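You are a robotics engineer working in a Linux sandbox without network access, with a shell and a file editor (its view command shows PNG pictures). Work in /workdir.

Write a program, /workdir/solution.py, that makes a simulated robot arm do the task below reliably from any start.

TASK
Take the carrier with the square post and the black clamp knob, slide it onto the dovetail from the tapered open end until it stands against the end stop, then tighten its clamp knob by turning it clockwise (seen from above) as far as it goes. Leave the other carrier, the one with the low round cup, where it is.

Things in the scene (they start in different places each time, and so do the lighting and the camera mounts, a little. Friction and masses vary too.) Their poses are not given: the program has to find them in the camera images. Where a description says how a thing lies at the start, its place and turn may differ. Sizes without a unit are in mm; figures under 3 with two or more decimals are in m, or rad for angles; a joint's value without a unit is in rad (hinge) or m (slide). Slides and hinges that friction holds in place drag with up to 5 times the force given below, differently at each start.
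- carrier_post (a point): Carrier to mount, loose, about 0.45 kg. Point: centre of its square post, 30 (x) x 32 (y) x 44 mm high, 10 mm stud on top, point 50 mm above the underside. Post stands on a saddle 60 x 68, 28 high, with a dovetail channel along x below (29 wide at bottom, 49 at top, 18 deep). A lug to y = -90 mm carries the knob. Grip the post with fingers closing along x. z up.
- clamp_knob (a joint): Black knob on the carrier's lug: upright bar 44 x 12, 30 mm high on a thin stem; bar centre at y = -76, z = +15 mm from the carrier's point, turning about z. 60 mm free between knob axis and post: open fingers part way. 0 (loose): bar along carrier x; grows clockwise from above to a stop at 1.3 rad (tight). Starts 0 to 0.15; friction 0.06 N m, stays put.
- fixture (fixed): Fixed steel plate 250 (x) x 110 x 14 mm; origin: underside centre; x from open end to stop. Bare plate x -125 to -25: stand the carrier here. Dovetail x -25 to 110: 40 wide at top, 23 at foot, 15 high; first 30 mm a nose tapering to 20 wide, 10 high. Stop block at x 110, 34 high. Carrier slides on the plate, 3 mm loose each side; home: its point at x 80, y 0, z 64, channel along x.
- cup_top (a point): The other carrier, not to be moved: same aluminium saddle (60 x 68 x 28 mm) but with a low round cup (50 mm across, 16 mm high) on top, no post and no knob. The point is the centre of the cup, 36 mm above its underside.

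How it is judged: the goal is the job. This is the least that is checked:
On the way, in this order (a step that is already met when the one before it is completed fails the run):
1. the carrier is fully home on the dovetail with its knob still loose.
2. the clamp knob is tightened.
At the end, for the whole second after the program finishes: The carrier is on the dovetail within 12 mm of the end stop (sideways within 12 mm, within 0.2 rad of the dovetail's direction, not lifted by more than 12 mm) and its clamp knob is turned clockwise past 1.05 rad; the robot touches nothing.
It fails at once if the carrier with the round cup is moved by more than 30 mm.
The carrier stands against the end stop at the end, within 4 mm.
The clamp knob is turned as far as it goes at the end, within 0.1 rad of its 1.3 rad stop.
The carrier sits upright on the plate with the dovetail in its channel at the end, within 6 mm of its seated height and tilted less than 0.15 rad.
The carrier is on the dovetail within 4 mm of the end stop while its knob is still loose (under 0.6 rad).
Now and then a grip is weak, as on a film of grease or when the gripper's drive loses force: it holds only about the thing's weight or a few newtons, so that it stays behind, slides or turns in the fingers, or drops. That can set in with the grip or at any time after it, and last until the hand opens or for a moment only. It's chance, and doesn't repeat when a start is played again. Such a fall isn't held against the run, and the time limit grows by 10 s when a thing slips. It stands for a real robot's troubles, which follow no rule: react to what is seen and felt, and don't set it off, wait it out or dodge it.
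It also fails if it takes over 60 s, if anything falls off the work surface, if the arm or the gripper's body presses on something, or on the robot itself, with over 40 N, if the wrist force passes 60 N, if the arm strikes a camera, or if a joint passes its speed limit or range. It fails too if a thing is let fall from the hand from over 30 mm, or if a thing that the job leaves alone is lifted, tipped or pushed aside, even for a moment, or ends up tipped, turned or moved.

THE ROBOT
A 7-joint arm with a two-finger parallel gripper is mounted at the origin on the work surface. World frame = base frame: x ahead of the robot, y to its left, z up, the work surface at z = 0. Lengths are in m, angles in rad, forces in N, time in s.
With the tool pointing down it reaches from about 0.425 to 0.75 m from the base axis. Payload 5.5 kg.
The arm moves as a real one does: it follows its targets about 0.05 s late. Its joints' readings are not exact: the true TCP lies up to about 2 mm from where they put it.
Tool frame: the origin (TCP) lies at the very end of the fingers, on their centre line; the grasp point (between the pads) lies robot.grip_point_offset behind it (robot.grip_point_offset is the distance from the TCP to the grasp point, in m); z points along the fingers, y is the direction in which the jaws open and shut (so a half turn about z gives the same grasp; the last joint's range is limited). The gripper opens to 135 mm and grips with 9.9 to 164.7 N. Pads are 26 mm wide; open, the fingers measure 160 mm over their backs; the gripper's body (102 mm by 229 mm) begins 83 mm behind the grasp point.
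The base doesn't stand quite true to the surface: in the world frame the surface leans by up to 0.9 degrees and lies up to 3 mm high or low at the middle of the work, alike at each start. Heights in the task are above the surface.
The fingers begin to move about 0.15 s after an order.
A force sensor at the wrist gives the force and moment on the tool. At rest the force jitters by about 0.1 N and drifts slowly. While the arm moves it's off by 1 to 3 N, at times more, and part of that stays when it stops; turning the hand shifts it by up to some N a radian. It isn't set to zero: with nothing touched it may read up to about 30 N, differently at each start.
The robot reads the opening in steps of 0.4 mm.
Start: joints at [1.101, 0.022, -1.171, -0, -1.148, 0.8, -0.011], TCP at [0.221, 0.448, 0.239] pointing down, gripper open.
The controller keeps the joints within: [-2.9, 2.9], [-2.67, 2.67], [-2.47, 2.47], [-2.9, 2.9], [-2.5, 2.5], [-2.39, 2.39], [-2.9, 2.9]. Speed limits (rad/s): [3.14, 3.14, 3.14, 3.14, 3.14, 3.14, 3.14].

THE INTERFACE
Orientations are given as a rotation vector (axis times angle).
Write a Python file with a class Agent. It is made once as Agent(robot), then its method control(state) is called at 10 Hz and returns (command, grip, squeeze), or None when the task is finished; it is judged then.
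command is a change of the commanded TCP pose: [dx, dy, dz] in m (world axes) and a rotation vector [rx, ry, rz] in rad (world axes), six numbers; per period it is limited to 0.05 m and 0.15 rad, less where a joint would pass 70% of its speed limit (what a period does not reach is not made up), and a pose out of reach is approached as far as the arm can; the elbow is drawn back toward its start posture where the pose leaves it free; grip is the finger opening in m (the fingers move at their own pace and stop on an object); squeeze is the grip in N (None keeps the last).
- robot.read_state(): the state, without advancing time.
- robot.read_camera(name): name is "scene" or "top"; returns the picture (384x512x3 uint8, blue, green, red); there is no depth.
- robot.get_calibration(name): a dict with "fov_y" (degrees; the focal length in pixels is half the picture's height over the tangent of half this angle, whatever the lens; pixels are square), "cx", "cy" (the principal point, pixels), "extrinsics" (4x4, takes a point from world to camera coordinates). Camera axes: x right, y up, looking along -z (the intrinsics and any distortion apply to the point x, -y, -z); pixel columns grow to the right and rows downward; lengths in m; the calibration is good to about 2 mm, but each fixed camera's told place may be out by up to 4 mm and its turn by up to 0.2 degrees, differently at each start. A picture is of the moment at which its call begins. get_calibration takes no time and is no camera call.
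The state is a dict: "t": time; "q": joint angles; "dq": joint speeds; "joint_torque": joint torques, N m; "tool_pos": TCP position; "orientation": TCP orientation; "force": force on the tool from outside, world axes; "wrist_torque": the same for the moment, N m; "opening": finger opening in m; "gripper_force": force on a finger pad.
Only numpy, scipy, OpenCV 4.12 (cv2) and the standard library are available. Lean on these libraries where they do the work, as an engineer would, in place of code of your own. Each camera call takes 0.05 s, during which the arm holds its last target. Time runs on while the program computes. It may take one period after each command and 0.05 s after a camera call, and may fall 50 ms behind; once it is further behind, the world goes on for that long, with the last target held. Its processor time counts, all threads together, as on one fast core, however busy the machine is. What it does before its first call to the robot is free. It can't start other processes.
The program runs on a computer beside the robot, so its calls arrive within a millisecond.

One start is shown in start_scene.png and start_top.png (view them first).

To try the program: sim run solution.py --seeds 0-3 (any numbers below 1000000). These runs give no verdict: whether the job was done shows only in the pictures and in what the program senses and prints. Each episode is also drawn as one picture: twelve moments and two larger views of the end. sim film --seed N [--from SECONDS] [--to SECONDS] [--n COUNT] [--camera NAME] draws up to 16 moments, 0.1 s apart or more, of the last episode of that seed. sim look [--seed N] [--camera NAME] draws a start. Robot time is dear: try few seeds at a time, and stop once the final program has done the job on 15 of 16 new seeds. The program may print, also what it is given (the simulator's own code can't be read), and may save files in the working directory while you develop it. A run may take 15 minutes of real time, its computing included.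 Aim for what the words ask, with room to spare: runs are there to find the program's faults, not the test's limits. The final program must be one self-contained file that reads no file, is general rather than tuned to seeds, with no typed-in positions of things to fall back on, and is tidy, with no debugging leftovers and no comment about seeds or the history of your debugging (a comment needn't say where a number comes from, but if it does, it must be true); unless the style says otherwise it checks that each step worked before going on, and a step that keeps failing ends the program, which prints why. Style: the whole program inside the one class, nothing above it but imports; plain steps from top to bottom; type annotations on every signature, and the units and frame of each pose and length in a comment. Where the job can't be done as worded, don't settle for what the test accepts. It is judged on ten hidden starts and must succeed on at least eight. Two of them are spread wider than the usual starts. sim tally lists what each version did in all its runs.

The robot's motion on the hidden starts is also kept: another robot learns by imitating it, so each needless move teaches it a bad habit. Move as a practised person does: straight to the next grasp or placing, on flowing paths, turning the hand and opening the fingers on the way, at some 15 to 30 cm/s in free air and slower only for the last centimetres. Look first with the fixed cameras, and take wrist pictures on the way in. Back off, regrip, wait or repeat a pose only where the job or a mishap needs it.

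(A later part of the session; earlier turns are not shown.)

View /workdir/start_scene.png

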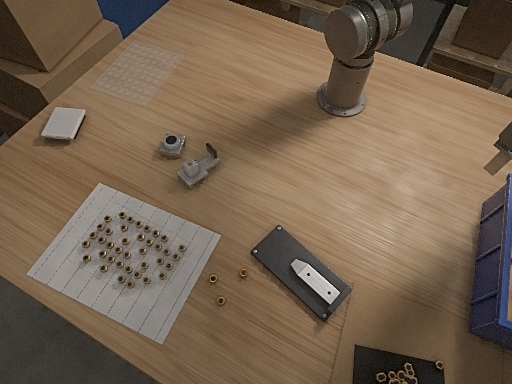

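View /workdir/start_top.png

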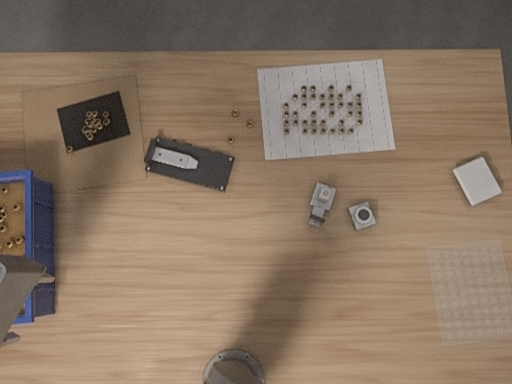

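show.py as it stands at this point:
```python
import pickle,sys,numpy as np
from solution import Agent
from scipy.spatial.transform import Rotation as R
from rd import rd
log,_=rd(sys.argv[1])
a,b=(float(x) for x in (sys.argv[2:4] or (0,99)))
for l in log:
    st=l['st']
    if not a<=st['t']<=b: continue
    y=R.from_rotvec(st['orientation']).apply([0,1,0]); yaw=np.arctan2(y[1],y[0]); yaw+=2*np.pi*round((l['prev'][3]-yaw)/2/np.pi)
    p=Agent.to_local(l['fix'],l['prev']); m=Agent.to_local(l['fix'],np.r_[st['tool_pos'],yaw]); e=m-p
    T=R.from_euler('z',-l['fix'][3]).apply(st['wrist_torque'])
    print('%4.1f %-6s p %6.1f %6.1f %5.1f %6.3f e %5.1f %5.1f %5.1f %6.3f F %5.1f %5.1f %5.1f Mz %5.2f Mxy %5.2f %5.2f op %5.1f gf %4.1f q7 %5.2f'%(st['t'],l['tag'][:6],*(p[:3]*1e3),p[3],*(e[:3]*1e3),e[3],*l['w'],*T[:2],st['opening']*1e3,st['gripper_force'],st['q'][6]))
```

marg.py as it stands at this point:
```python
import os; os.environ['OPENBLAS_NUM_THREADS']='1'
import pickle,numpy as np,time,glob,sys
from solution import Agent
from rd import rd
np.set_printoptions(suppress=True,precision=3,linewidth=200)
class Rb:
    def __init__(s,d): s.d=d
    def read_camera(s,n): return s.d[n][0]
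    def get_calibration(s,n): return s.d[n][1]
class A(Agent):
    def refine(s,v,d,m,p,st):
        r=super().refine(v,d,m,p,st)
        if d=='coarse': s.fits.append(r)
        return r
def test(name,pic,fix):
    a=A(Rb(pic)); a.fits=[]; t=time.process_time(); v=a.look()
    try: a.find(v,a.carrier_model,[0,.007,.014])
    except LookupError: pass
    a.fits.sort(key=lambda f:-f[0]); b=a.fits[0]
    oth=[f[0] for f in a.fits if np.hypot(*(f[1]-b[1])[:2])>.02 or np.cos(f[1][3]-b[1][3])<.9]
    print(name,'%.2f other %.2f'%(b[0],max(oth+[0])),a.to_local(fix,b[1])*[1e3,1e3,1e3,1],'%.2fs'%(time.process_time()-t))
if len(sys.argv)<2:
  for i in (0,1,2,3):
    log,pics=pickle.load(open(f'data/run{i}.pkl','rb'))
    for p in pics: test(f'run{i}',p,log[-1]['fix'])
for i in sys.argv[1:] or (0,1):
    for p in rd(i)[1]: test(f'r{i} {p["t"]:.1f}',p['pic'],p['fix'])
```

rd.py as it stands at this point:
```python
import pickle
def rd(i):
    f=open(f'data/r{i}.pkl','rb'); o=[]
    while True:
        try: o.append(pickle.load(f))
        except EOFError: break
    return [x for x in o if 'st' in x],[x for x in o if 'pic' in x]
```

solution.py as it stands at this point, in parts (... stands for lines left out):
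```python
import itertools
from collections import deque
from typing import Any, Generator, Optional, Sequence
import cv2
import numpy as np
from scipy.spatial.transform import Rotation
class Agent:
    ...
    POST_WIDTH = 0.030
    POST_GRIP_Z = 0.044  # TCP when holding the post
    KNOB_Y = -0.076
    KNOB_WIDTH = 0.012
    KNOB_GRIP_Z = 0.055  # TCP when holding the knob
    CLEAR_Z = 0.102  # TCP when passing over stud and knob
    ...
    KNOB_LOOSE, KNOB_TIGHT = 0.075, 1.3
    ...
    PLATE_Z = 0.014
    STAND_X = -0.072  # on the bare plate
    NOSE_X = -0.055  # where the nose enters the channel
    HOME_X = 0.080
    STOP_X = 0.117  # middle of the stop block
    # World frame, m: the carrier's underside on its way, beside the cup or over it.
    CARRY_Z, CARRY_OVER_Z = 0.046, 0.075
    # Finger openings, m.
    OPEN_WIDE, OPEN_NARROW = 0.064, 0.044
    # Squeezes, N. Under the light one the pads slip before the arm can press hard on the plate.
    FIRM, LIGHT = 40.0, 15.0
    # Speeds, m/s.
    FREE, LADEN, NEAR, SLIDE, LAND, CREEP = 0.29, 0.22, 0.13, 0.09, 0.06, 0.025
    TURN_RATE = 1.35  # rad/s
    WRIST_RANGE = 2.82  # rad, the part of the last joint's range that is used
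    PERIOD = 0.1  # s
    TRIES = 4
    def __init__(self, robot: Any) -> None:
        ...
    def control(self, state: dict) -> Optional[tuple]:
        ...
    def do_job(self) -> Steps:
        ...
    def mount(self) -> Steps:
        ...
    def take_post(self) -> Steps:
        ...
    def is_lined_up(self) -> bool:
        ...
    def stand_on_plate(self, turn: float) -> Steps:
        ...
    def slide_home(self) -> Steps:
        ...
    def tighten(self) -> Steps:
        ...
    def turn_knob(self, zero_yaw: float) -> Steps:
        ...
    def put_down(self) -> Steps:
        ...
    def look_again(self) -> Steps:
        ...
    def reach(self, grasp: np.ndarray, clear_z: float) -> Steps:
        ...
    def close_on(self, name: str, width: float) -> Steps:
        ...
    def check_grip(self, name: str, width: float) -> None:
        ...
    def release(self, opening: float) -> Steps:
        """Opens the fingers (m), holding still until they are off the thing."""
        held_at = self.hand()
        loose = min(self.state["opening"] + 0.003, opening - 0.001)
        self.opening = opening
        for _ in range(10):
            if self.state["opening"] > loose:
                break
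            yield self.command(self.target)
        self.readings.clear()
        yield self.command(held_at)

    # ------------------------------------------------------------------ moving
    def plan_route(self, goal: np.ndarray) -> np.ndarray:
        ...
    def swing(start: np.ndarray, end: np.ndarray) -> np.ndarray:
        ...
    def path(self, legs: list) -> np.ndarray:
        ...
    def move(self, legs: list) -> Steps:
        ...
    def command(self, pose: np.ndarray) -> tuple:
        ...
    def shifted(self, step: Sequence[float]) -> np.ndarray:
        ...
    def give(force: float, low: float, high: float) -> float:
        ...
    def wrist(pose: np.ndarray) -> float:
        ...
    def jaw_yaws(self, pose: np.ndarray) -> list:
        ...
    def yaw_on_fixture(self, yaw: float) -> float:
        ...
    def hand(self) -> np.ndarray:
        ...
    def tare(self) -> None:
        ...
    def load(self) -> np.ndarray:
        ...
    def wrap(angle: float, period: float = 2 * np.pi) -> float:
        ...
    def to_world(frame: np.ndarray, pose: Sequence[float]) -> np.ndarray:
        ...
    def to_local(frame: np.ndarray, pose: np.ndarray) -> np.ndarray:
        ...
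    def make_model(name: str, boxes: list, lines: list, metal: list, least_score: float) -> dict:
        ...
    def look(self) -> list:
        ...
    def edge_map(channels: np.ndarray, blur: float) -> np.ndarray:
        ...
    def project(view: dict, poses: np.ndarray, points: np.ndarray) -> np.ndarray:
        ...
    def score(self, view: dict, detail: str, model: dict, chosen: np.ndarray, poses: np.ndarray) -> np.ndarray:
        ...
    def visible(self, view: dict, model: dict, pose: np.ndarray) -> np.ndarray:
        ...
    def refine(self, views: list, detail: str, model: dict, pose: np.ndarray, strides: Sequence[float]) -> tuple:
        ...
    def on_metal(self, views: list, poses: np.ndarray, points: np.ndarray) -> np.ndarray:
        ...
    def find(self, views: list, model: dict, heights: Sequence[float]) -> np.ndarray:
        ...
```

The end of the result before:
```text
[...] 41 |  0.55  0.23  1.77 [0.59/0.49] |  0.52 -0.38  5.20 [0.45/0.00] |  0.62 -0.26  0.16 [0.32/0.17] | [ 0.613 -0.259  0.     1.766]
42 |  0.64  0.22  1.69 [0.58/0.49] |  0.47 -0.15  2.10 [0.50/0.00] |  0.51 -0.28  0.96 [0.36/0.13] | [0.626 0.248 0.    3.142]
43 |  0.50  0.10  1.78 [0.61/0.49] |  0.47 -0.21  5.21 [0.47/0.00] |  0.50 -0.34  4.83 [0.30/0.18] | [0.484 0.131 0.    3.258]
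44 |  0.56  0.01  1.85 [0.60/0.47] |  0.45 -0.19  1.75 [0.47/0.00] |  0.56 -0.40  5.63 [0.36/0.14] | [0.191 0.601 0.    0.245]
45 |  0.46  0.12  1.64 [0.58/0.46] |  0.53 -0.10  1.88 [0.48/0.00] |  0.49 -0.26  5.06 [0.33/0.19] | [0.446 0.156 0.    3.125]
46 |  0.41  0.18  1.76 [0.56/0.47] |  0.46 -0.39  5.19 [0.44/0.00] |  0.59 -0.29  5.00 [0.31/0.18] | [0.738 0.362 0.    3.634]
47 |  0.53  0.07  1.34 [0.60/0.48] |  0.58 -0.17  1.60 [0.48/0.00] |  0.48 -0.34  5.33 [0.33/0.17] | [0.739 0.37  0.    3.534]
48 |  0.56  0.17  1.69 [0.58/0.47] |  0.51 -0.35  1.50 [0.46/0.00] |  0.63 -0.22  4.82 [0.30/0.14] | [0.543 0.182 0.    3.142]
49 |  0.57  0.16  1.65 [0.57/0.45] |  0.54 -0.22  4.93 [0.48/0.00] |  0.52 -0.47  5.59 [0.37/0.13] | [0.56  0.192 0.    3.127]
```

```bash
cd /workdir; python3 - <<'E'
s=open('solution.py').read()
def rep(a,b):
    global s
    assert s.count(a)==1,a
    s=s.replace(a,b)
rep("FIRM, LIGHT = 40.0, 15.0","FIRM, LIGHT = 40.0, 12.0")
rep('''        self.readings.clear()
        yield self.command(held_at)
''','''        yield self.command(held_at)
        self.readings.popleft()  # taken while still under load
''')
open('solution.py','w').write(s)
E
bash mk.sh force1.py; sim run dev.py --seeds 7; python3 show.py 3 9.7 10.8;python3 show.py 3 15 23
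```

```text
seed 7: ran (27.12 s, 1.32 s of it while the program computed)
  peaks (forces smoothed over 0.04 s; joint_speed as a share of its limit): {'wrist_N': 26.12, 'joint_speed': 0.45}
  printed:
    log 3
    10.0 s: forced.
    18.0 s: the carrier is against the stop, at x = 79.6 mm.
    22.2 s: the knob is tight, at 1.31 rad and 0.66 N m.
    done at 23.1417
    final carrier in fixture [80.  -0.7 14.  13.7] cup moved [0. 0.]
seed 7 drawn, picture: /workdir/pics/film_60_7.png
1 run
 9.8 stand_ p  -72.0    0.0  63.8  0.000 e   0.4  -0.8   5.0 -0.000 F  -0.7   0.6   0.4 Mz  0.01 Mxy  0.01  0.14 op  29.8 gf 12.0 q7  0.54
 9.9 slide_ p  -72.0    0.0  61.3  0.000 e   0.6  -0.9   4.6 -0.000 F  -0.6   2.0  11.4 Mz  0.02 Mxy  0.20  0.03 op  29.8 gf 12.0 q7  0.54
10.0 put_do p  -69.0    0.0  61.3  0.000 e  -1.1  -1.0   3.1 -0.001 F  -6.7  -0.6  29.2 Mz -0.02 Mxy -0.24  1.51 op  29.8 gf 12.0 q7  0.55
10.1 put_do p  -70.1   -1.0  66.5 -0.001 e   1.0   0.0  -2.5 -0.000 F  -0.0   0.7  -0.2 Mz  0.01 Mxy  0.07  0.10 op  29.8 gf 12.0 q7  0.55
10.2 put_do p  -70.1   -1.0  65.3 -0.001 e   1.3  -0.5  -0.9 -0.000 F  -0.2   0.2   0.5 Mz  0.00 Mxy -0.08  0.11 op  29.8 gf 12.0 q7  0.55
10.3 releas p  -70.1   -1.0  62.3 -0.001 e   1.2  -0.3   1.5 -0.000 F  -2.8   4.7  28.4 Mz -0.02 Mxy  0.90  0.60 op  29.8 gf 12.0 q7  0.55
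10.4 releas p  -70.1   -1.0  62.3 -0.001 e   1.2  -0.4   1.4 -0.000 F  -2.1   2.4  27.8 Mz -0.02 Mxy  0.34  0.40 op  29.8 gf 12.0 q7  0.55
10.5 releas p  -70.1   -1.0  62.3 -0.001 e   1.1  -0.2   0.9 -0.000 F   0.5  -1.4   4.8 Mz -0.00 Mxy -0.26  0.04 op  34.3 gf  0.0 q7  0.55
10.6 move   p  -68.9   -1.3  63.8 -0.001 e  -0.2   0.3  -1.3  0.000 F  -0.5   0.9   4.0 Mz  0.00 Mxy -0.03  0.15 op  52.0 gf  0.0 q7  0.55
10.7 move   p  -68.9   -1.3  68.2 -0.001 e   0.2  -0.3  -3.1  0.000 F  -0.5   0.7   4.9 Mz  0.01 Mxy -0.03  0.16 op  62.6 gf  0.0 q7  0.55
10.8 move   p  -68.9   -1.3  79.2 -0.001 e   0.9  -1.5  -7.2  0.000 F  -0.4   0.2   4.4 Mz  0.00 Mxy -0.13  0.10 op  63.7 gf  0.0 q7  0.55
15.0 reach  p  -69.8    0.1  59.1 -0.003 e   0.5   0.5   2.3  0.001 F   0.0   0.5   0.0 Mz -0.01 Mxy -0.03  0.15 op  64.1 gf  0.0 q7  0.55
15.1 close_ p  -69.8    0.1  58.0 -0.003 e   0.5   0.3   0.9  0.001 F   0.1   0.0  -0.3 Mz  0.01 Mxy -0.06  0.15 op  64.1 gf  0.0 q7  0.55
15.2 close_ p  -69.8    0.1  58.0 -0.003 e   0.6   0.2   0.6  0.001 F   0.6   0.5   0.1 Mz -0.00 Mxy -0.01  0.08 op  64.1 gf  0.0 q7  0.55
15.3 close_ p  -69.8    0.1  58.0 -0.003 e   0.4  -0.1   0.6  0.000 F  -0.2  -0.0   0.1 Mz -0.00 Mxy -0.06  0.16 op  59.6 gf  0.0 q7  0.55
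15.4 close_ p  -69.8    0.1  58.0 -0.003 e   0.3  -0.3   0.6 -0.000 F  -0.1   0.0  -0.0 Mz  0.00 Mxy -0.05  0.16 op  42.2 gf  0.0 q7  0.55
15.5 slide_ p  -69.8    0.1  58.0 -0.003 e   0.3  -0.4   0.6 -0.000 F  -0.6   1.1  -0.3 Mz -0.00 Mxy  0.10  0.22 op  30.2 gf 12.0 q7  0.55
15.6 slide_ p  -69.8    0.1  60.6 -0.003 e   0.3  -0.4  -2.0 -0.000 F  -0.5   0.6   0.1 Mz  0.00 Mxy  0.02  0.14 op  30.2 gf 12.0 q7  0.55
15.7 slide_ p  -66.8    0.1  60.6  0.000 e  -2.6  -0.4  -2.0 -0.004 F  -1.9   3.5   9.5 Mz  0.00 Mxy  0.63  0.46 op  30.2 gf 12.0 q7  0.55
15.8 slide_ p  -60.8    0.2  60.7  0.000 e  -5.2  -1.6  -2.0 -0.006 F  -2.9   1.3  10.6 Mz -0.02 Mxy  0.22  0.93 op  30.2 gf 12.0 q7  0.56
15.9 slide_ p  -51.8    0.2  60.7  0.000 e  -6.8  -2.1  -2.1 -0.007 F  -3.0   0.9   9.4 Mz -0.02 Mxy  0.03  0.93 op  30.2 gf 12.0 q7  0.57
16.0 slide_ p  -42.8    0.2  60.8  0.000 e  -6.8  -2.3  -2.0 -0.007 F  -3.0   0.4  10.2 Mz -0.00 Mxy  0.02  0.93 op  30.2 gf 12.0 q7  0.58
16.1 slide_ p  -33.8    0.2  60.8  0.000 e  -6.8  -2.3  -2.0 -0.007 F  -2.5   0.4   9.8 Mz -0.02 Mxy  0.02  0.92 op  30.2 gf 11.9 q7  0.60
16.2 slide_ p  -24.8    0.2  60.9  0.000 e  -6.8  -2.4  -2.0 -0.007 F  -3.4  -0.0   9.6 Mz -0.01 Mxy  0.01  0.96 op  30.2 gf 11.9 q7  0.61
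16.3 slide_ p  -15.8    0.2  60.9  0.000 e  -6.8  -2.5  -1.9 -0.007 F  -3.6   0.4   9.9 Mz -0.01 Mxy  0.01  0.97 op  30.2 gf 11.9 q7  0.62
16.4 slide_ p   -6.8    0.2  60.9  0.000 e  -6.8  -2.6  -1.9 -0.007 F  -3.1  -0.0  10.4 Mz -0.01 Mxy  0.01  0.98 op  30.2 gf 11.9 q7  0.64
16.5 slide_ p    2.2    0.2  61.0  0.000 e  -6.8  -2.6  -1.9 -0.007 F  -2.4  -0.2  10.4 Mz -0.02 Mxy  0.02  0.98 op  30.2 gf 11.9 q7  0.65
16.6 slide_ p   11.2    0.2  61.1  0.000 e  -6.8  -2.7  -1.9 -0.007 F  -2.7   0.0  10.7 Mz -0.01 Mxy  0.02  1.00 op  30.2 gf 11.9 q7  0.66
16.7 slide_ p   20.2    0.2  61.2  0.000 e  -6.8  -2.7  -1.9 -0.007 F  -2.9  -0.1  10.2 Mz -0.01 Mxy  0.01  0.98 op  30.2 gf 11.9 q7  0.67
16.8 slide_ p   29.2    0.2  61.2  0.000 e  -6.8  -2.8  -1.9 -0.007 F  -3.1   0.5  10.3 Mz -0.02 Mxy  0.01  0.99 op  30.2 gf 11.9 q7  0.69
16.9 slide_ p   38.2    0.2  61.3  0.000 e  -6.8  -2.9  -1.9 -0.007 F  -3.4   0.6  10.5 Mz -0.01 Mxy  0.01  1.00 op  30.2 gf 11.9 q7  0.70
17.0 slide_ p   47.2    0.2  61.4  0.000 e  -6.8  -2.9  -1.9 -0.007 F  -3.0   0.4  10.2 Mz -0.00 Mxy  0.04  1.00 op  30.2 gf 11.9 q7  0.71
17.1 slide_ p   56.2    0.2  61.4  0.000 e  -6.8  -2.9  -1.8 -0.007 F  -3.4   0.6  10.9 Mz -0.00 Mxy  0.09  1.02 op  30.2 gf 11.9 q7  0.72
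17.2 slide_ p   64.1    0.2  61.5  0.000 e  -6.3  -2.9  -1.9 -0.007 F  -3.1   0.1  10.9 Mz  0.01 Mxy  0.12  1.02 op  30.2 gf 11.9 q7  0.73
17.3 slide_ p   68.9    0.2  61.6  0.000 e  -4.8  -2.9  -1.9 -0.007 F  -3.1   0.6  10.6 Mz  0.00 Mxy  0.17  0.97 op  29.8 gf 39.9 q7  0.74
17.4 slide_ p   71.7    0.2  61.7  0.000 e  -3.9  -2.9  -2.0 -0.007 F  -3.2   0.5   9.9 Mz  0.01 Mxy  0.15  0.96 op  29.8 gf 39.9 q7  0.74
17.5 slide_ p   74.2    0.2  61.7  0.000 e  -3.9  -2.9  -2.0 -0.007 F  -2.9   0.6   9.7 Mz  0.00 Mxy  0.16  0.94 op  29.8 gf 39.9 q7  0.75
17.6 slide_ p   76.7    0.2  61.8  0.000 e  -4.0  -2.9  -2.0 -0.007 F  -3.0   0.4   9.9 Mz  0.01 Mxy  0.19  0.94 op  29.8 gf 39.9 q7  0.75
17.7 slide_ p   79.2    0.2  61.8  0.000 e  -4.0  -2.9  -2.0 -0.007 F  -3.2   0.9   9.3 Mz  0.02 Mxy  0.21  0.94 op  29.8 gf 39.9 q7  0.75
17.8 slide_ p   81.7    0.2  61.8  0.000 e  -4.0  -2.9  -2.0 -0.007 F  -2.9   1.1   9.3 Mz  0.01 Mxy  0.22  0.93 op  29.8 gf 39.9 q7  0.76
17.9 slide_ p   84.2    0.2  61.9  0.000 e  -4.7  -2.8  -2.0 -0.007 F -13.9  -5.3  12.7 Mz  0.26 Mxy -1.44  3.80 op  29.8 gf 39.9 q7  0.76
18.0 releas p   86.7   -0.1  62.0  0.000 e  -7.1  -2.5  -2.1 -0.007 F -19.4  -2.8  16.6 Mz  0.52 Mxy -0.91  4.95 op  29.8 gf 40.0 q7  0.76
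18.1 releas p   86.7   -0.1  62.0  0.000 e  -7.0  -2.5  -2.1 -0.008 F -19.5  -1.3  17.3 Mz  0.61 Mxy -0.56  5.00 op  29.8 gf 40.0 q7  0.76
18.2 releas p   86.7   -0.1  62.0  0.000 e  -6.1  -2.6  -2.3 -0.009 F   0.1   0.6   0.2 Mz -0.01 Mxy -0.02  0.14 op  34.3 gf  0.0 q7  0.76
18.3 reach  p   79.6   -2.6  59.9 -0.007 e   1.0  -0.3  -0.5 -0.002 F   0.6   0.1   1.0 Mz  0.01 Mxy -0.03 -0.00 op  42.6 gf  0.0 q7  0.76
18.4 reach  p   79.6   -2.6  64.3 -0.007 e  -0.4  -0.6  -5.8 -0.003 F  -1.4   1.0  -0.9 Mz  0.00 Mxy  0.12  0.26 op  43.7 gf  0.0 q7  0.76
18.5 reach  p   79.6   -2.6  75.3 -0.007 e   0.5  -1.7 -11.3 -0.002 F   0.1  -0.8  -0.4 Mz  0.00 Mxy -0.10  0.08 op  44.1 gf  0.0 q7  0.76
18.6 reach  p   79.7   -3.0  91.3  0.002 e   0.1  -0.8 -11.4 -0.005 F   0.0   0.0   0.0 Mz -0.01 Mxy -0.03  0.16 op  44.1 gf  0.0 q7  0.75
18.7 reach  p   79.8   -5.1 106.5  0.044 e   1.0   0.2  -8.2 -0.017 F  -0.1   0.8   0.8 Mz  0.00 Mxy  0.02  0.07 op  44.1 gf  0.0 q7  0.72
18.8 reach  p   80.0   -9.2 115.1  0.126 e   1.7   0.8  -2.2 -0.035 F   0.2  -1.0   1.4 Mz  0.00 Mxy -0.04  0.15 op  44.1 gf  0.0 q7  0.66
18.9 reach  p   80.2  -15.1 117.9  0.244 e   1.5   2.0   4.1 -0.051 F  -0.4  -0.1   0.5 Mz -0.01 Mxy -0.05  0.14 op  44.1 gf  0.0 q7  0.55
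19.0 reach  p   80.5  -21.8 117.9  0.379 e   0.3   3.7   5.4 -0.059 F  -0.3  -0.0  -1.4 Mz -0.01 Mxy -0.02  0.19 op  44.1 gf  0.0 q7  0.42
19.1 reach  p   80.6  -28.6 117.9  0.514 e   0.4   3.6   5.2 -0.059 F  -0.2  -1.3  -0.4 Mz -0.01 Mxy -0.05  0.16 op  44.1 gf  0.0 q7  0.27
19.2 reach  p   80.7  -35.4 117.9  0.649 e   0.4   3.6   5.2 -0.060 F   0.4   0.1   0.4 Mz -0.01 Mxy -0.04  0.17 op  44.1 gf  0.0 q7  0.13
19.3 reach  p   80.7  -42.2 117.9  0.784 e   0.4   3.7   5.2 -0.060 F   0.2   0.0   0.0 Mz -0.01 Mxy -0.05  0.17 op  44.1 gf  0.0 q7 -0.01
19.4 reach  p   80.7  -49.1 117.9  0.919 e   0.5   3.7   5.3 -0.060 F  -0.5   0.4  -0.4 Mz -0.00 Mxy -0.06  0.16 op  44.1 gf  0.0 q7 -0.15
19.5 reach  p   80.6  -56.0 117.9  1.054 e   0.5   3.7   5.3 -0.060 F   0.0   0.2  -0.3 Mz -0.02 Mxy -0.05  0.17 op  44.1 gf  0.0 q7 -0.29
19.6 reach  p   80.3  -62.8 117.9  1.189 e   0.6   3.7   5.3 -0.060 F  -0.0   0.3   0.1 Mz -0.01 Mxy -0.06  0.17 op  44.1 gf  0.0 q7 -0.43
19.7 reach  p   80.1  -69.4 117.3  1.318 e   0.6   3.5   5.7 -0.057 F   0.3  -1.1   0.0 Mz -0.01 Mxy -0.06  0.17 op  44.1 gf  0.0 q7 -0.57
19.8 reach  p   79.9  -74.5 113.8  1.417 e   0.7   2.7   7.3 -0.044 F   0.7   0.1   0.1 Mz -0.01 Mxy -0.09  0.16 op  44.1 gf  0.0 q7 -0.69
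19.9 reach  p   79.7  -77.5 106.4  1.475 e   0.1   2.3   9.8 -0.026 F  -0.1   0.6   0.1 Mz -0.01 Mxy -0.07  0.18 op  44.1 gf  0.0 q7 -0.77
20.0 reach  p   79.6  -78.6  95.4  1.496 e  -0.1   1.7  14.8 -0.009 F  -0.7  -0.1   1.5 Mz  0.00 Mxy -0.04  0.20 op  44.1 gf  0.0 q7 -0.81
20.1 reach  p   79.6  -78.6  84.0  1.496 e   0.7  -0.3  13.3  0.001 F   1.2   0.2   0.0 Mz -0.01 Mxy -0.11  0.14 op  44.1 gf  0.0 q7 -0.82
20.2 reach  p   79.6  -78.6  76.0  1.496 e   0.2  -0.2   8.2  0.000 F   0.0  -0.3  -1.4 Mz  0.00 Mxy -0.06  0.17 op  44.1 gf  0.0 q7 -0.82
20.3 reach  p   79.6  -78.6  71.9  1.496 e  -0.3  -0.2   4.3 -0.000 F  -0.8   0.0  -0.1 Mz  0.00 Mxy -0.07  0.18 op  44.1 gf  0.0 q7 -0.82
20.4 close_ p   79.6  -78.6  70.9  1.496 e   0.2   0.1   1.9  0.000 F  -0.0   0.0   0.3 Mz -0.00 Mxy -0.06  0.16 op  44.1 gf  0.0 q7 -0.82
20.5 close_ p   79.6  -78.6  70.9  1.496 e   0.3   0.0   1.2  0.000 F   0.1  -0.2   0.7 Mz -0.00 Mxy -0.09  0.17 op  44.1 gf  0.0 q7 -0.82
20.6 close_ p   79.6  -78.6  70.9  1.496 e   0.3  -0.1   1.1  0.000 F   0.0  -0.3   0.8 Mz -0.00 Mxy -0.09  0.17 op  39.6 gf  0.0 q7 -0.82
20.7 close_ p   79.6  -78.6  70.9  1.496 e   0.4  -0.2   0.9  0.000 F  -0.2  -0.2   0.8 Mz  0.00 Mxy -0.08  0.17 op  22.2 gf  0.0 q7 -0.82
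20.8 turn_k p   79.6  -78.6  70.9  1.496 e   0.4  -0.3   0.9  0.000 F  -1.0   0.3   2.2 Mz  0.07 Mxy  0.14  0.29 op  12.1 gf 12.0 q7 -0.82
20.9 turn_k p   79.6  -78.6  70.9  1.446 e   0.4  -0.3   0.9  0.026 F  -0.9  -0.3   3.0 Mz  0.10 Mxy  0.04  0.32 op  12.1 gf 12.0 q7 -0.80
21.0 turn_k p   79.6  -78.6  70.9  1.346 e   0.4  -0.3   0.9  0.049 F  -1.3  -0.5   2.0 Mz  0.10 Mxy -0.01  0.37 op  12.1 gf 12.0 q7 -0.72
21.1 turn_k p   79.6  -78.6  70.9  1.226 e   0.4  -0.3   0.9  0.058 F  -1.2  -1.4   2.7 Mz  0.12 Mxy -0.12  0.42 op  12.1 gf 12.0 q7 -0.61
21.2 turn_k p   79.6  -78.6  70.9  1.106 e   0.4  -0.3   0.9  0.058 F  -1.1  -1.9   2.5 Mz  0.14 Mxy -0.22  0.47 op  12.1 gf 12.0 q7 -0.49
21.3 turn_k p   79.6  -78.6  70.9  0.986 e   0.4  -0.3   0.9  0.058 F  -1.0  -1.7   2.4 Mz  0.15 Mxy -0.27  0.49 op  12.1 gf 12.0 q7 -0.37
21.4 turn_k p   79.6  -78.6  70.9  0.866 e   0.4  -0.3   0.9  0.058 F  -1.6  -1.7   2.7 Mz  0.16 Mxy -0.27  0.49 op  12.1 gf 12.0 q7 -0.25
21.5 turn_k p   79.6  -78.6  70.9  0.746 e   0.4  -0.3   0.9  0.058 F  -1.3  -2.1   2.3 Mz  0.17 Mxy -0.26  0.49 op  12.1 gf 12.0 q7 -0.13
21.6 turn_k p   79.6  -78.6  70.9  0.626 e   0.4  -0.3   0.9  0.058 F  -1.9  -2.0   2.1 Mz  0.18 Mxy -0.28  0.57 op  12.1 gf 12.0 q7 -0.01
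21.7 turn_k p   79.6  -78.6  70.9  0.506 e   0.4  -0.3   0.9  0.058 F  -2.2  -1.3   3.2 Mz  0.20 Mxy  0.14  0.52 op  11.7 gf 40.0 q7  0.11
21.8 turn_k p   79.6  -78.6  70.9  0.388 e   0.4  -0.3   0.9  0.057 F  -2.3  -1.3   4.3 Mz  0.20 Mxy  0.13  0.59 op  11.7 gf 40.0 q7  0.23
21.9 turn_k p   79.6  -78.6  70.9  0.330 e   0.4  -0.3   0.9  0.031 F  -2.4  -1.1   3.4 Mz  0.21 Mxy  0.13  0.64 op  11.7 gf 40.0 q7  0.31
22.0 turn_k p   79.6  -78.6  70.9  0.300 e   0.4  -0.3   0.9  0.018 F  -2.9  -1.3   4.1 Mz  0.21 Mxy  0.15  0.66 op  11.7 gf 40.0 q7  0.36
22.1 turn_k p   79.6  -78.6  70.9  0.275 e   0.4  -0.3   0.9  0.014 F  -2.9  -1.1   3.6 Mz  0.21 Mxy  0.15  0.66 op  11.7 gf 40.0 q7  0.39
22.2 releas p   79.6  -78.6  70.9  0.250 e   0.3  -0.3   0.9  0.014 F  -5.2  -1.4   4.7 Mz  0.66 Mxy  0.04  1.40 op  11.7 gf 40.0 q7  0.41
22.3 releas p   79.6  -78.6  70.9  0.250 e   0.3  -0.3   0.9  0.003 F  -7.5  -1.5   5.1 Mz  0.92 Mxy -0.04  2.03 op  12.1 gf 40.2 q7  0.42
22.4 releas p   79.6  -78.6  70.9  0.250 e   0.7  -0.7   0.8  0.000 F  -0.2  -0.7   1.3 Mz  0.11 Mxy -0.04  0.14 op  16.2 gf  0.0 q7  0.42
22.5 move   p   80.0  -78.9  71.8  0.264 e   0.3  -0.4  -1.0 -0.010 F  -0.4  -0.3   0.4 Mz  0.11 Mxy -0.03  0.16 op  33.9 gf  0.0 q7  0.42
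22.6 move   p   80.0  -78.9  76.2  0.264 e   0.5  -0.6  -5.3 -0.002 F  -0.3  -0.3  -0.7 Mz  0.11 Mxy  0.00  0.20 op  42.6 gf  0.0 q7  0.41
22.7 move   p   80.0  -78.9  87.2  0.264 e   1.4  -1.7  -9.4 -0.002 F  -0.2  -1.3  -0.2 Mz  0.12 Mxy -0.10  0.13 op  43.7 gf  0.0 q7  0.41
22.8 move   p   80.0  -78.9 101.6  0.264 e   0.3  -0.4 -11.7 -0.001 F  -0.0  -0.6   0.9 Mz  0.12 Mxy -0.05  0.17 op  44.1 gf  0.0 q7  0.41
22.9 move   p   80.0  -78.9 114.4  0.264 e   0.1  -0.0 -10.5 -0.001 F  -0.5  -0.4   0.1 Mz  0.11 Mxy -0.06  0.16 op  44.1 gf  0.0 q7  0.41
```

```bash
cd /workdir; bash mk.sh; sim run dev.py --seeds 20-27 | grep -v drawn
```

```text
seed 20: ran (26.31 s, 1.41 s of it while the program computed)
  peaks (forces smoothed over 0.04 s; joint_speed as a share of its limit): {'wrist_N': 33.79, 'joint_speed': 0.45}
  printed:
    log 6
    8.7 s: the post is forcing the fingers apart.
    11.4 s: the carrier does not run home.
    17.2 s: the carrier is against the stop, at x = 82.9 mm.
    21.5 s: the knob is tight, at 1.33 rad and 0.55 N m.
    done at 22.425
    final carrier in fixture [78.4 -1.4 14.  13.9] cup moved [-0.1  0.1]
seed 21: ran (19.32 s, 0.72 s of it while the program computed)
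  peaks (forces smoothed over 0.04 s; joint_speed as a share of its limit): {'wrist_N': 22.63, 'joint_speed': 0.41}
  printed:
    log 4
    10.3 s: the carrier is against the stop, at x = 76.0 mm.
    14.7 s: the knob is tight, at 1.33 rad and 0.53 N m.
    done at 15.6417
    final carrier in fixture [-176.8 -312.     0.  3325. ] cup moved [0. 0.]
seed 22: ran (20.17 s, 0.97 s of it while the program computed)
  peaks (forces smoothed over 0.04 s; joint_speed as a share of its limit): {'wrist_N': 26.33, 'joint_speed': 0.44}
  printed:
    log 7
    11.2 s: the carrier is against the stop, at x = 79.5 mm.
    15.4 s: the knob is tight, at 1.31 rad and 0.67 N m.
    done at 16.2667
    final carrier in fixture [80.1  0.4 14.   6.2] cup moved [0.  0.4]
seed 23: ran (19.96 s, 0.76 s of it while the program computed)
  peaks (forces smoothed over 0.04 s; joint_speed as a share of its limit): {'wrist_N': 16.57, 'joint_speed': 0.47}
  printed:
    log 5
    11.3 s: the carrier is against the stop, at x = 80.1 mm.
    15.7 s: the knob is tight, at 1.33 rad and 0.42 N m.
    done at 16.5667
    the post carrier is not to be seen standing upright
seed 24: ran (19.67 s, 1.07 s of it while the program computed)
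  peaks (forces smoothed over 0.04 s; joint_speed as a share of its limit): {'wrist_N': 21.54, 'joint_speed': 0.44}
  printed:
    log 8
    10.5 s: the carrier is against the stop, at x = 77.3 mm.
    14.8 s: the knob is tight, at 1.33 rad and 0.60 N m.
    done at 15.7
    final carrier in fixture [79.8  2.3 14.  21.1] cup moved [ 0.  -0.1]
seed 25: ran (20.35 s, 0.85 s of it while the program computed)
  peaks (forces smoothed over 0.04 s; joint_speed as a share of its limit): {'wrist_N': 22.47, 'joint_speed': 0.45}
  printed:
    log 9
    11.7 s: the carrier is against the stop, at x = 81.8 mm.
    15.9 s: the knob is tight, at 1.31 rad and 0.53 N m.
    done at 16.8
    the post carrier is not to be seen standing upright
seed 26: ran (18.35 s, 1.15 s of it while the program computed)
  peaks (forces smoothed over 0.04 s; joint_speed as a share of its limit): {'wrist_N': 17.51, 'joint_speed': 0.44}
  printed:
    log 10
    9.0 s: the carrier is against the stop, at x = 78.3 mm.
    13.2 s: the knob is tight, at 1.31 rad and 0.51 N m.
    done at 14.1417
    final carrier in fixture [80.7  0.3  7.   5.1] cup moved [0.  0.1]
seed 27: ran (20.02 s, 1.12 s of it while the program computed)
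  peaks (forces smoothed over 0.04 s; joint_speed as a share of its limit): {'wrist_N': 19.69, 'joint_speed': 0.44}
  printed:
    log 11
    10.5 s: the carrier is against the stop, at x = 80.3 mm.
    14.8 s: the knob is tight, at 1.33 rad and 0.87 N m.
    done at 15.7417
    final carrier in fixture [78.9 -1.2 14.   3.9] cup moved [0. 0.]
8 run
```

```bash
cd /workdir; python3 show.py 6 7.6 11.6; python3 marg.py 4 5 9 10 6; cat > crops.py <<'E'
import sys,cv2,numpy as np
from rd import rd
from solution import Agent
class Rb:
    def __init__(s,d): s.d=d
    def read_camera(s,n): return s.d[n][0]
    def get_calibration(s,n): return s.d[n][1]
cols=[]
for i in sys.argv[1:]:
    p=rd(i)[1][-1]; a=Agent(Rb(p['pic'])); V=a.look(); pose=a.to_world(p['fix'],[.08,0,.014,0]); o=[]
    print(i,a.refine(V,'coarse',a.carrier_model,pose,[.002,.001])[0],len(a.on_metal(V,pose[None],a.carrier_model['metal'])))
    for v,n in zip(V,('top','scene')):
        h=a.project(v,pose[None],np.array([[0,-.03,.04,1]]))[:,0,0]
        o.append(cv2.resize(cv2.getRectSubPix(p['pic'][n][0],(80,80),(float(h[0]/h[2]),float(h[1]/h[2]))),None,fx=5,fy=5,interpolation=cv2.INTER_CUBIC))
    cols.append(np.vstack(o))
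cv2.imwrite('z.png',np.hstack(cols))
E
python3 crops.py 4 5 9 10
```

View /workdir/z.png

```text
 7.6 slide_ p  -27.0    0.1  66.0  0.000 e  -4.4  -1.6  -6.2 -0.000 F -10.7   6.5  23.6 Mz  0.22 Mxy  1.64  2.59 op  30.2 gf 12.0 q7 -0.01
 7.7 slide_ p  -24.5    0.5  66.8  0.000 e  -1.3  -0.9  -6.8  0.000 F  -5.8   6.3  11.8 Mz  0.22 Mxy  1.42  1.62 op  30.2 gf 12.0 q7 -0.00
 7.8 slide_ p  -19.0    0.9  66.9  0.000 e  -2.8  -0.5  -6.8 -0.000 F -13.1   5.7   8.3 Mz  0.24 Mxy  1.67  2.81 op  30.2 gf 11.9 q7  0.00
 7.9 slide_ p  -16.5    1.2  66.9  0.000 e  -1.0  -0.6  -6.7  0.000 F  -2.1   5.8   2.2 Mz  0.13 Mxy  1.35  0.59 op  30.2 gf 11.9 q7  0.01
 8.0 slide_ p  -11.0    1.5  66.9  0.000 e  -2.4  -0.8  -6.6  0.000 F  -1.5   4.5   0.3 Mz  0.12 Mxy  1.12  0.46 op  30.2 gf 11.9 q7  0.02
 8.1 slide_ p   -2.5    1.7  66.9  0.000 e  -3.7  -0.9  -6.2 -0.000 F  -0.7   3.1  -1.5 Mz  0.07 Mxy  0.89  0.26 op  30.2 gf 11.9 q7  0.04
 8.2 slide_ p    6.5    1.8  66.9  0.000 e  -3.6  -0.2  -5.2 -0.000 F  -0.0   1.0   0.2 Mz -0.00 Mxy  0.08 -0.05 op  30.2 gf 11.9 q7  0.05
 8.3 slide_ p   15.5    1.8  66.9  0.000 e  -3.5   0.5  -3.4  0.000 F  -0.3   2.5  -0.9 Mz  0.04 Mxy  0.61  0.16 op  30.2 gf 11.9 q7  0.07
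 8.4 slide_ p   24.5    1.8  66.9  0.000 e  -3.5   0.9  -1.7  0.000 F  -0.5   3.4  -2.8 Mz  0.08 Mxy  0.83  0.28 op  29.8 gf 12.0 q7  0.09
 8.5 slide_ p   33.5    1.9  66.9  0.000 e  -4.0   1.0  -0.9 -0.001 F -10.2  -0.9 -21.7 Mz  0.01 Mxy -0.43  2.62 op  31.3 gf 11.6 q7  0.11
 8.6 slide_ p   36.0    1.9  66.0  0.000 e  -2.8   1.4   0.6 -0.002 F -23.7  -0.6 -16.0 Mz -0.04 Mxy -0.31  5.72 op  32.8 gf 10.8 q7  0.12
 8.7 put_do p   38.5    1.9  65.3  0.000 e  -4.4   1.4   1.3 -0.003 F -24.3  -3.1 -17.0 Mz  0.01 Mxy -0.97  5.76 op  34.3 gf 10.8 q7  0.12
 8.8 releas p   34.1    3.3  68.6 -0.003 e   0.3   0.0  -2.0 -0.001 F -22.7  -3.5 -14.8 Mz  0.02 Mxy -1.02  5.60 op  35.1 gf 10.8 q7  0.13
 8.9 releas p   34.1    3.3  68.6 -0.003 e  -0.5   0.1  -1.7 -0.002 F -24.3  -3.9 -15.3 Mz  0.03 Mxy -1.17  5.78 op  33.6 gf 10.8 q7  0.13
 9.0 releas p   34.1    3.3  68.6 -0.003 e  -0.0  -0.5  -1.1 -0.002 F   0.0  -0.9   3.9 Mz -0.01 Mxy -0.24 -0.04 op  37.7 gf  0.0 q7  0.13
 9.1 releas p   34.1    3.3  68.6 -0.003 e   0.1  -1.5  -0.1 -0.002 F  -0.5  -0.1   3.8 Mz -0.00 Mxy -0.11  0.01 op  55.4 gf  0.0 q7  0.13
 9.2 reach  p   34.4    3.3  66.7 -0.004 e  -0.2  -1.6   2.0  0.000 F   0.3   0.3  -0.1 Mz  0.00 Mxy -0.07 -0.04 op  63.0 gf  0.0 q7  0.12
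 9.3 reach  p   34.3    3.3  64.9 -0.003 e  -0.2  -1.6   3.7 -0.000 F   0.0   0.0   0.1 Mz  0.00 Mxy -0.09 -0.04 op  63.7 gf  0.0 q7  0.12
 9.4 reach  p   34.2    3.3  62.3 -0.002 e   0.8  -0.8   5.6  0.001 F  -0.0  -0.4   0.7 Mz -0.00 Mxy -0.14 -0.05 op  64.1 gf  0.0 q7  0.12
 9.5 reach  p   34.1    3.3  59.7 -0.001 e   1.0   2.2   5.2  0.001 F  -0.3   0.8  -0.0 Mz -0.00 Mxy  0.05 -0.03 op  64.1 gf  0.0 q7  0.12
 9.6 close_ p   34.1    3.3  58.0  0.000 e   1.3   0.9   4.5  0.002 F   0.7  -0.0  -0.1 Mz  0.01 Mxy -0.11 -0.10 op  64.1 gf  0.0 q7  0.12
 9.7 close_ p   34.1    3.3  58.0  0.000 e   1.0  -0.0   3.3  0.001 F   0.0  -0.3  -0.1 Mz -0.00 Mxy -0.10 -0.03 op  64.1 gf  0.0 q7  0.12
 9.8 close_ p   34.1    3.3  58.0  0.000 e   0.7  -0.3   3.0  0.001 F   0.0  -0.1  -0.0 Mz  0.00 Mxy -0.09 -0.03 op  59.6 gf  0.0 q7  0.12
 9.9 close_ p   34.1    3.3  58.0  0.000 e   0.5  -0.5   2.6  0.000 F   0.2  -0.2   0.1 Mz -0.00 Mxy -0.11 -0.03 op  42.2 gf  0.0 q7  0.12
10.0 slide_ p   34.1    3.3  58.0  0.000 e   0.4  -0.5   2.1  0.000 F  -0.6   2.0  15.2 Mz  0.04 Mxy  0.44  0.08 op  30.2 gf 11.9 q7  0.12
10.1 slide_ p   34.1    3.3  62.1  0.000 e   0.4  -0.5  -2.0  0.000 F  -0.9   2.1  15.3 Mz  0.03 Mxy  0.44  0.12 op  30.2 gf 11.9 q7  0.12
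10.2 slide_ p   37.1    3.3  62.4  0.000 e  -2.6  -0.5  -2.3  0.000 F  -2.0   1.9  15.4 Mz  0.03 Mxy  0.41  0.30 op  30.2 gf 11.9 q7  0.12
10.3 slide_ p   43.1    3.3  62.7  0.000 e  -5.5  -0.4  -2.6 -0.002 F  -2.5  -0.6   6.2 Mz -0.01 Mxy -0.14  0.46 op  30.2 gf 11.9 q7  0.13
10.4 slide_ p   52.1    3.3  62.7  0.000 e  -7.4  -0.4  -2.5 -0.003 F  -2.8  -0.0   8.8 Mz -0.02 Mxy -0.10  0.59 op  30.2 gf 11.9 q7  0.14
10.5 slide_ p   61.1    3.3  62.7  0.000 e  -7.4  -0.8  -2.4 -0.003 F  -3.4  -0.0   8.6 Mz -0.01 Mxy  0.00  0.60 op  30.2 gf 11.9 q7  0.16
10.6 slide_ p   67.0    3.3  62.7  0.000 e  -5.8  -1.6  -2.4 -0.003 F  -2.2   0.5   9.7 Mz -0.01 Mxy  0.07  0.55 op  29.8 gf 39.8 q7  0.17
10.7 slide_ p   70.6    3.3  62.8  0.000 e  -4.6  -1.7  -2.4 -0.002 F  -2.7  -0.7   9.3 Mz -0.01 Mxy -0.08  0.51 op  29.8 gf 39.8 q7  0.18
10.8 slide_ p   73.1    3.3  62.8  0.000 e  -4.2  -1.5  -2.3 -0.003 F  -2.8   0.0   9.7 Mz -0.01 Mxy -0.02  0.57 op  29.8 gf 39.8 q7  0.19
10.9 slide_ p   75.6    3.3  62.8  0.000 e  -4.3  -1.5  -2.4 -0.003 F  -2.5   0.0   9.5 Mz -0.01 Mxy -0.01  0.59 op  29.8 gf 39.8 q7  0.19
11.0 slide_ p   78.1    3.3  62.9  0.000 e  -4.3  -1.5  -2.4 -0.003 F  -3.1   0.0   9.4 Mz -0.00 Mxy -0.01  0.58 op  29.8 gf 39.8 q7  0.20
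11.1 slide_ p   80.6    3.3  62.9  0.000 e  -4.3  -1.5  -2.4 -0.003 F  -2.9   0.4   9.4 Mz -0.00 Mxy -0.01  0.58 op  29.8 gf 39.8 q7  0.20
11.2 slide_ p   83.1    3.3  62.9  0.000 e  -4.3  -1.5  -2.4 -0.003 F  -2.6   0.3   9.6 Mz -0.01 Mxy -0.01  0.58 op  29.8 gf 39.8 q7  0.21
11.3 slide_ p   85.6    3.3  62.9  0.000 e  -4.3  -1.5  -2.4 -0.003 F  -2.6   0.1   9.8 Mz -0.01 Mxy -0.01  0.58 op  29.8 gf 39.8 q7  0.21
11.4 put_do p   88.1    3.3  63.0  0.000 e  -5.7  -1.8  -2.2 -0.003 F -31.9  -5.5  13.2 Mz  0.58 Mxy -1.33  8.41 op  29.8 gf 40.0 q7  0.22
11.5 releas p   82.4    1.5  62.8 -0.003 e  -0.1  -0.2  -2.0 -0.003 F  -5.2   1.5  10.7 Mz  0.23 Mxy  0.16  1.10 op  30.2 gf 12.0 q7  0.22
r4 0.0 0.27 other 0.17 [-282.528 -209.521   14.       3.074] 0.46s
r4 17.4 0.17 other 0.17 [-175.208 -313.695    0.       3.352] 0.31s
r4 17.4 0.17 other 0.17 [-175.208 -313.695    0.       3.352] 0.30s
r5 0.0 0.36 other 0.16 [-454.939 -290.934    0.       2.901] 0.42s
r5 18.3 0.16 other 0.14 [ 212.265 -295.816    0.       2.213] 0.33s
r9 0.0 0.34 other 0.16 [-488.44    10.403    0.      -0.543] 0.45s
r9 18.6 0.17 other 0.14 [36.634  4.508  0.     1.437] 0.51s
r10 0.0 0.28 other 0.13 [-222.527  115.956    0.       4.404] 0.63s
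r10 16.2 0.25 other 0.16 [82.19   0.143  7.     0.003] 0.56s
r10 16.2 0.25 other 0.16 [82.19   0.143  7.     0.003] 0.54s
r6 0.0 0.35 other 0.13 [-284.967   96.981    0.       1.017] 0.39s
r6 13.7 0.32 other 0.14 [77.731 -1.925 14.    -0.011] 0.45s
r6 24.2 0.20 other 0.18 [78.731 -1.938 14.    -0.028] 0.53s
r6 24.2 0.19 other 0.18 [78.731 -1.938 14.    -0.014] 0.45s
4 0.11287025 1
5 0.1622839 1
9 0.1709127 0
10 0.23212944 1
```

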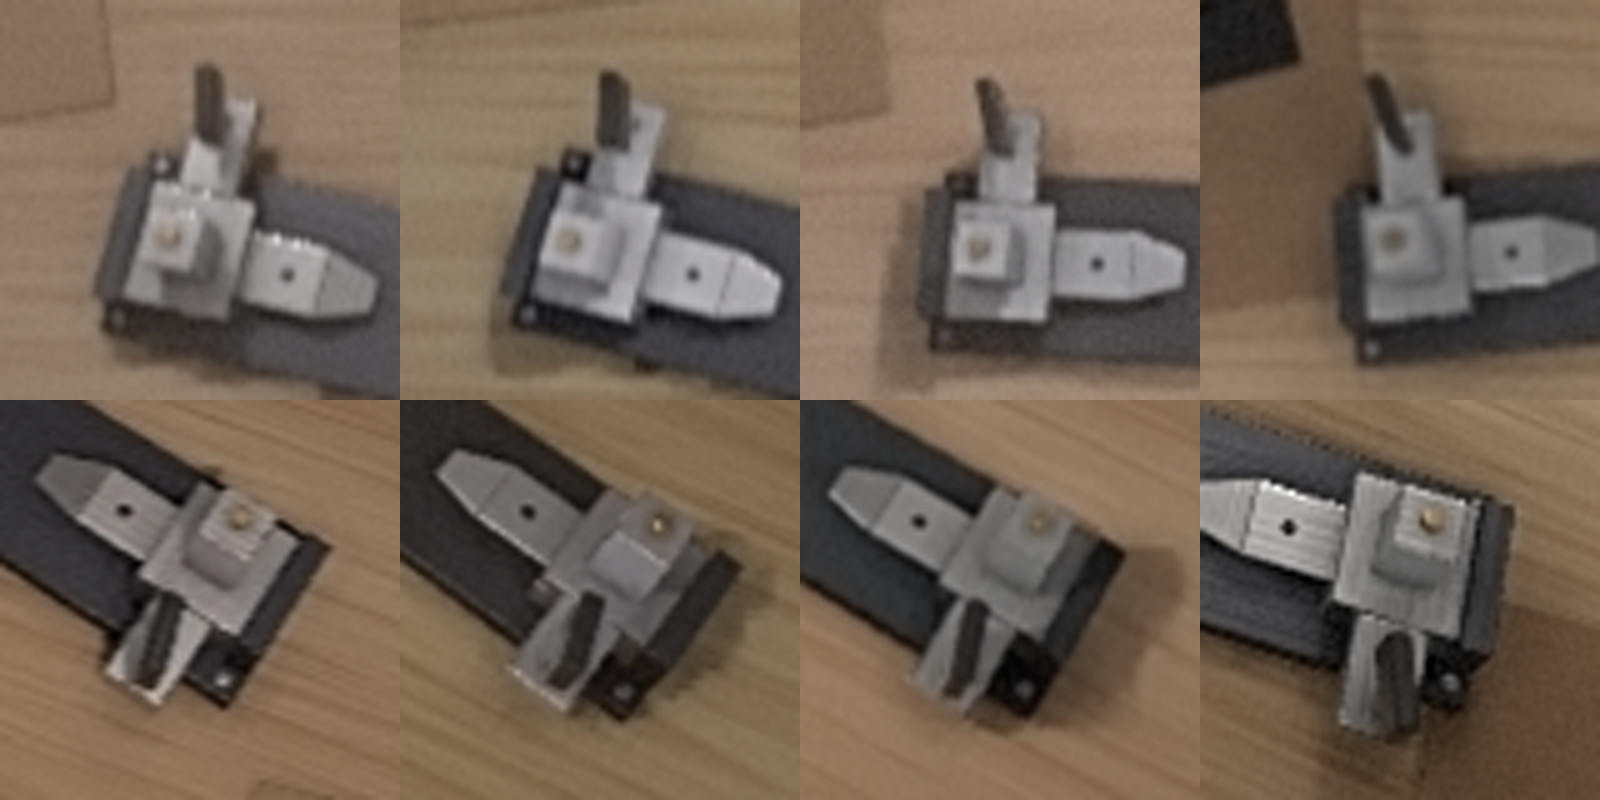

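```bash
cd /workdir; python3 show.py 6 6.3 7.6; python3 - <<'E'
from rd import rd
from solution import Agent
import numpy as np
for i in range(4,12):
    log,_=rd(i); S=[l for l in log if l['tag']=='slide_home']; C=[l for l in log if l['tag']=='stand_on_plate']; K=[l for l in log if l['tag']=='turn_knob']
    w=np.array([l['w'] for l in S]); k=np.array([l['w'] for l in K])
    z=[l['st']['tool_pos'][2]*1e3 for l in S]
    wt=[l['efz']-l['st']['force'][2] for l in C[5:]]
    print(i,'land z %.1f end z %.1f'%(z[0],z[-1]),'slide',w.min(0).round(1),w.max(0).round(1),'knob',k.min(0).round(1),k.max(0).round(1),'weight %.1f..%.1f'%(min(wt),max(wt)),'carry lat %.1f'%max(np.hypot(*l['w'][:2]) for l in C))
E
```

```text
 6.3 stand_ p  -72.0    0.0  76.2  0.000 e  -2.6   1.6   8.5 -0.002 F   0.0   0.5   2.5 Mz  0.01 Mxy -0.08 -0.05 op  30.2 gf 11.9 q7 -0.10
 6.4 stand_ p  -72.0    0.0  71.1  0.000 e  -1.8  -0.1   7.7 -0.003 F  -0.0   0.0   0.9 Mz -0.01 Mxy -0.07 -0.04 op  30.2 gf 11.9 q7 -0.10
 6.5 stand_ p  -72.0    0.0  67.0  0.000 e  -1.1  -0.2   5.3 -0.002 F   0.1  -0.1  -0.0 Mz -0.00 Mxy -0.04 -0.04 op  30.2 gf 11.9 q7 -0.10
 6.6 stand_ p  -72.0    0.0  63.9  0.000 e  -0.4   0.0   3.5 -0.001 F   0.2   0.2   0.2 Mz -0.01 Mxy -0.02 -0.04 op  30.2 gf 11.9 q7 -0.10
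 6.7 stand_ p  -72.0    0.0  61.4  0.000 e  -0.0  -0.0   2.4 -0.000 F   0.4   0.2   0.0 Mz -0.01 Mxy -0.02 -0.04 op  30.2 gf 11.9 q7 -0.10
 6.8 stand_ p  -72.0    0.0  58.9  0.000 e   0.2  -0.1   2.1 -0.000 F   0.5   0.2   0.5 Mz -0.01 Mxy -0.02 -0.04 op  30.2 gf 11.9 q7 -0.10
 6.9 slide_ p  -72.0    0.0  56.4  0.000 e   0.3  -0.4   3.5  0.000 F  -0.2   4.1  27.6 Mz  0.15 Mxy  0.82 -0.08 op  30.2 gf 12.0 q7 -0.10
 7.0 slide_ p  -72.0    0.0  61.9  0.000 e   0.3  -0.6  -2.2  0.000 F   0.1   3.6  20.1 Mz  0.04 Mxy  0.65 -0.13 op  30.2 gf 12.0 q7 -0.10
 7.1 slide_ p  -69.0    0.1  62.4  0.000 e  -1.4  -0.9  -2.8 -0.001 F  -4.5   0.6  19.5 Mz -0.03 Mxy -0.04  0.93 op  30.2 gf 12.0 q7 -0.09
 7.2 slide_ p  -63.0    0.1  62.9  0.000 e  -3.0  -1.3  -3.3 -0.001 F  -4.7   0.3  22.8 Mz -0.03 Mxy -0.05  1.12 op  30.2 gf 12.0 q7 -0.08
 7.3 slide_ p  -54.0    0.1  63.6  0.000 e  -4.5  -1.8  -3.9 -0.001 F  -5.7   0.6  27.5 Mz -0.05 Mxy -0.05  1.44 op  30.2 gf 12.0 q7 -0.07
 7.4 slide_ p  -45.0    0.1  64.6  0.000 e  -4.5  -2.3  -4.8 -0.001 F  -6.3   0.0  30.4 Mz -0.07 Mxy -0.05  1.54 op  30.2 gf 12.0 q7 -0.05
 7.5 slide_ p  -36.0    0.1  65.6  0.000 e  -4.3  -2.6  -5.8 -0.001 F  -3.8  -0.3  17.3 Mz -0.03 Mxy -0.14  0.82 op  30.2 gf 12.0 q7 -0.03
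4 land z 60.8 end z 64.0 slide [-6.1 -0.7 -1.5 -0.1] [-0.5  3.9 30.7  0. ] knob [-4.5 -2.4  1.  -0. ] [-1.3  0.7  4.   0.2] weight 3.3..6.0 carry lat 1.8
5 land z 69.5 end z 72.0 slide [-7.2 -1.6 -0.1 -0. ] [ 0.5  5.  11.4  0.2] knob [-6.5 -2.6  1.8 -0.2] [-1.1  1.   5.8  0.2] weight 2.5..5.1 carry lat 2.3
6 land z 59.9 end z 58.9 slide [-23.7  -1.3 -21.7  -0.1] [ 0.1  6.5 30.4  0.2] knob [-5.8 -3.1  2.2 -0. ] [0.3 2.  7.1 0.1] weight 1.0..3.7 carry lat 1.1
7 land z 58.5 end z 60.1 slide [-17.1  -4.7  -6.4  -0.1] [-0.   1.1  7.4  0.4] knob [-4.6 -2.9  4.   0.1] [-1.2 -0.4  7.1  0.4] weight -0.3..5.2 carry lat 2.1
8 land z 60.8 end z 65.0 slide [-15.7  -2.2  -0.4  -0. ] [ 1.5  4.8 28.7  0.3] knob [-5.5 -3.3  2.1  0.2] [-1.6  0.6  5.5  0.3] weight 3.6..5.7 carry lat 2.1
9 land z 61.1 end z 63.7 slide [-14.5  -1.6  -0.8  -0. ] [ 0.1  5.1 27.1  0.3] knob [-5.2 -6.2  1.2 -0.1] [ 0.6 -0.1  3.5  0.1] weight 1.3..4.5 carry lat 2.6
10 land z 59.6 end z 63.3 slide [-4.  -1.1 -0.5 -0.1] [ 1.   1.8 19.2 -0. ] knob [-3.5 -2.2  0.5  0. ] [-0.7  0.8  5.   0.1] weight 1.8..4.0 carry lat 1.1
11 land z 60.9 end z 63.8 slide [-12.9  -1.3  -1.3  -0. ] [ 0.3  4.1 25.3  0.1] knob [-8.5 -2.6  3.6 -0.2] [-1.5  8.3 14.3  0.4] weight 1.5..4.5 carry lat 1.7
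```

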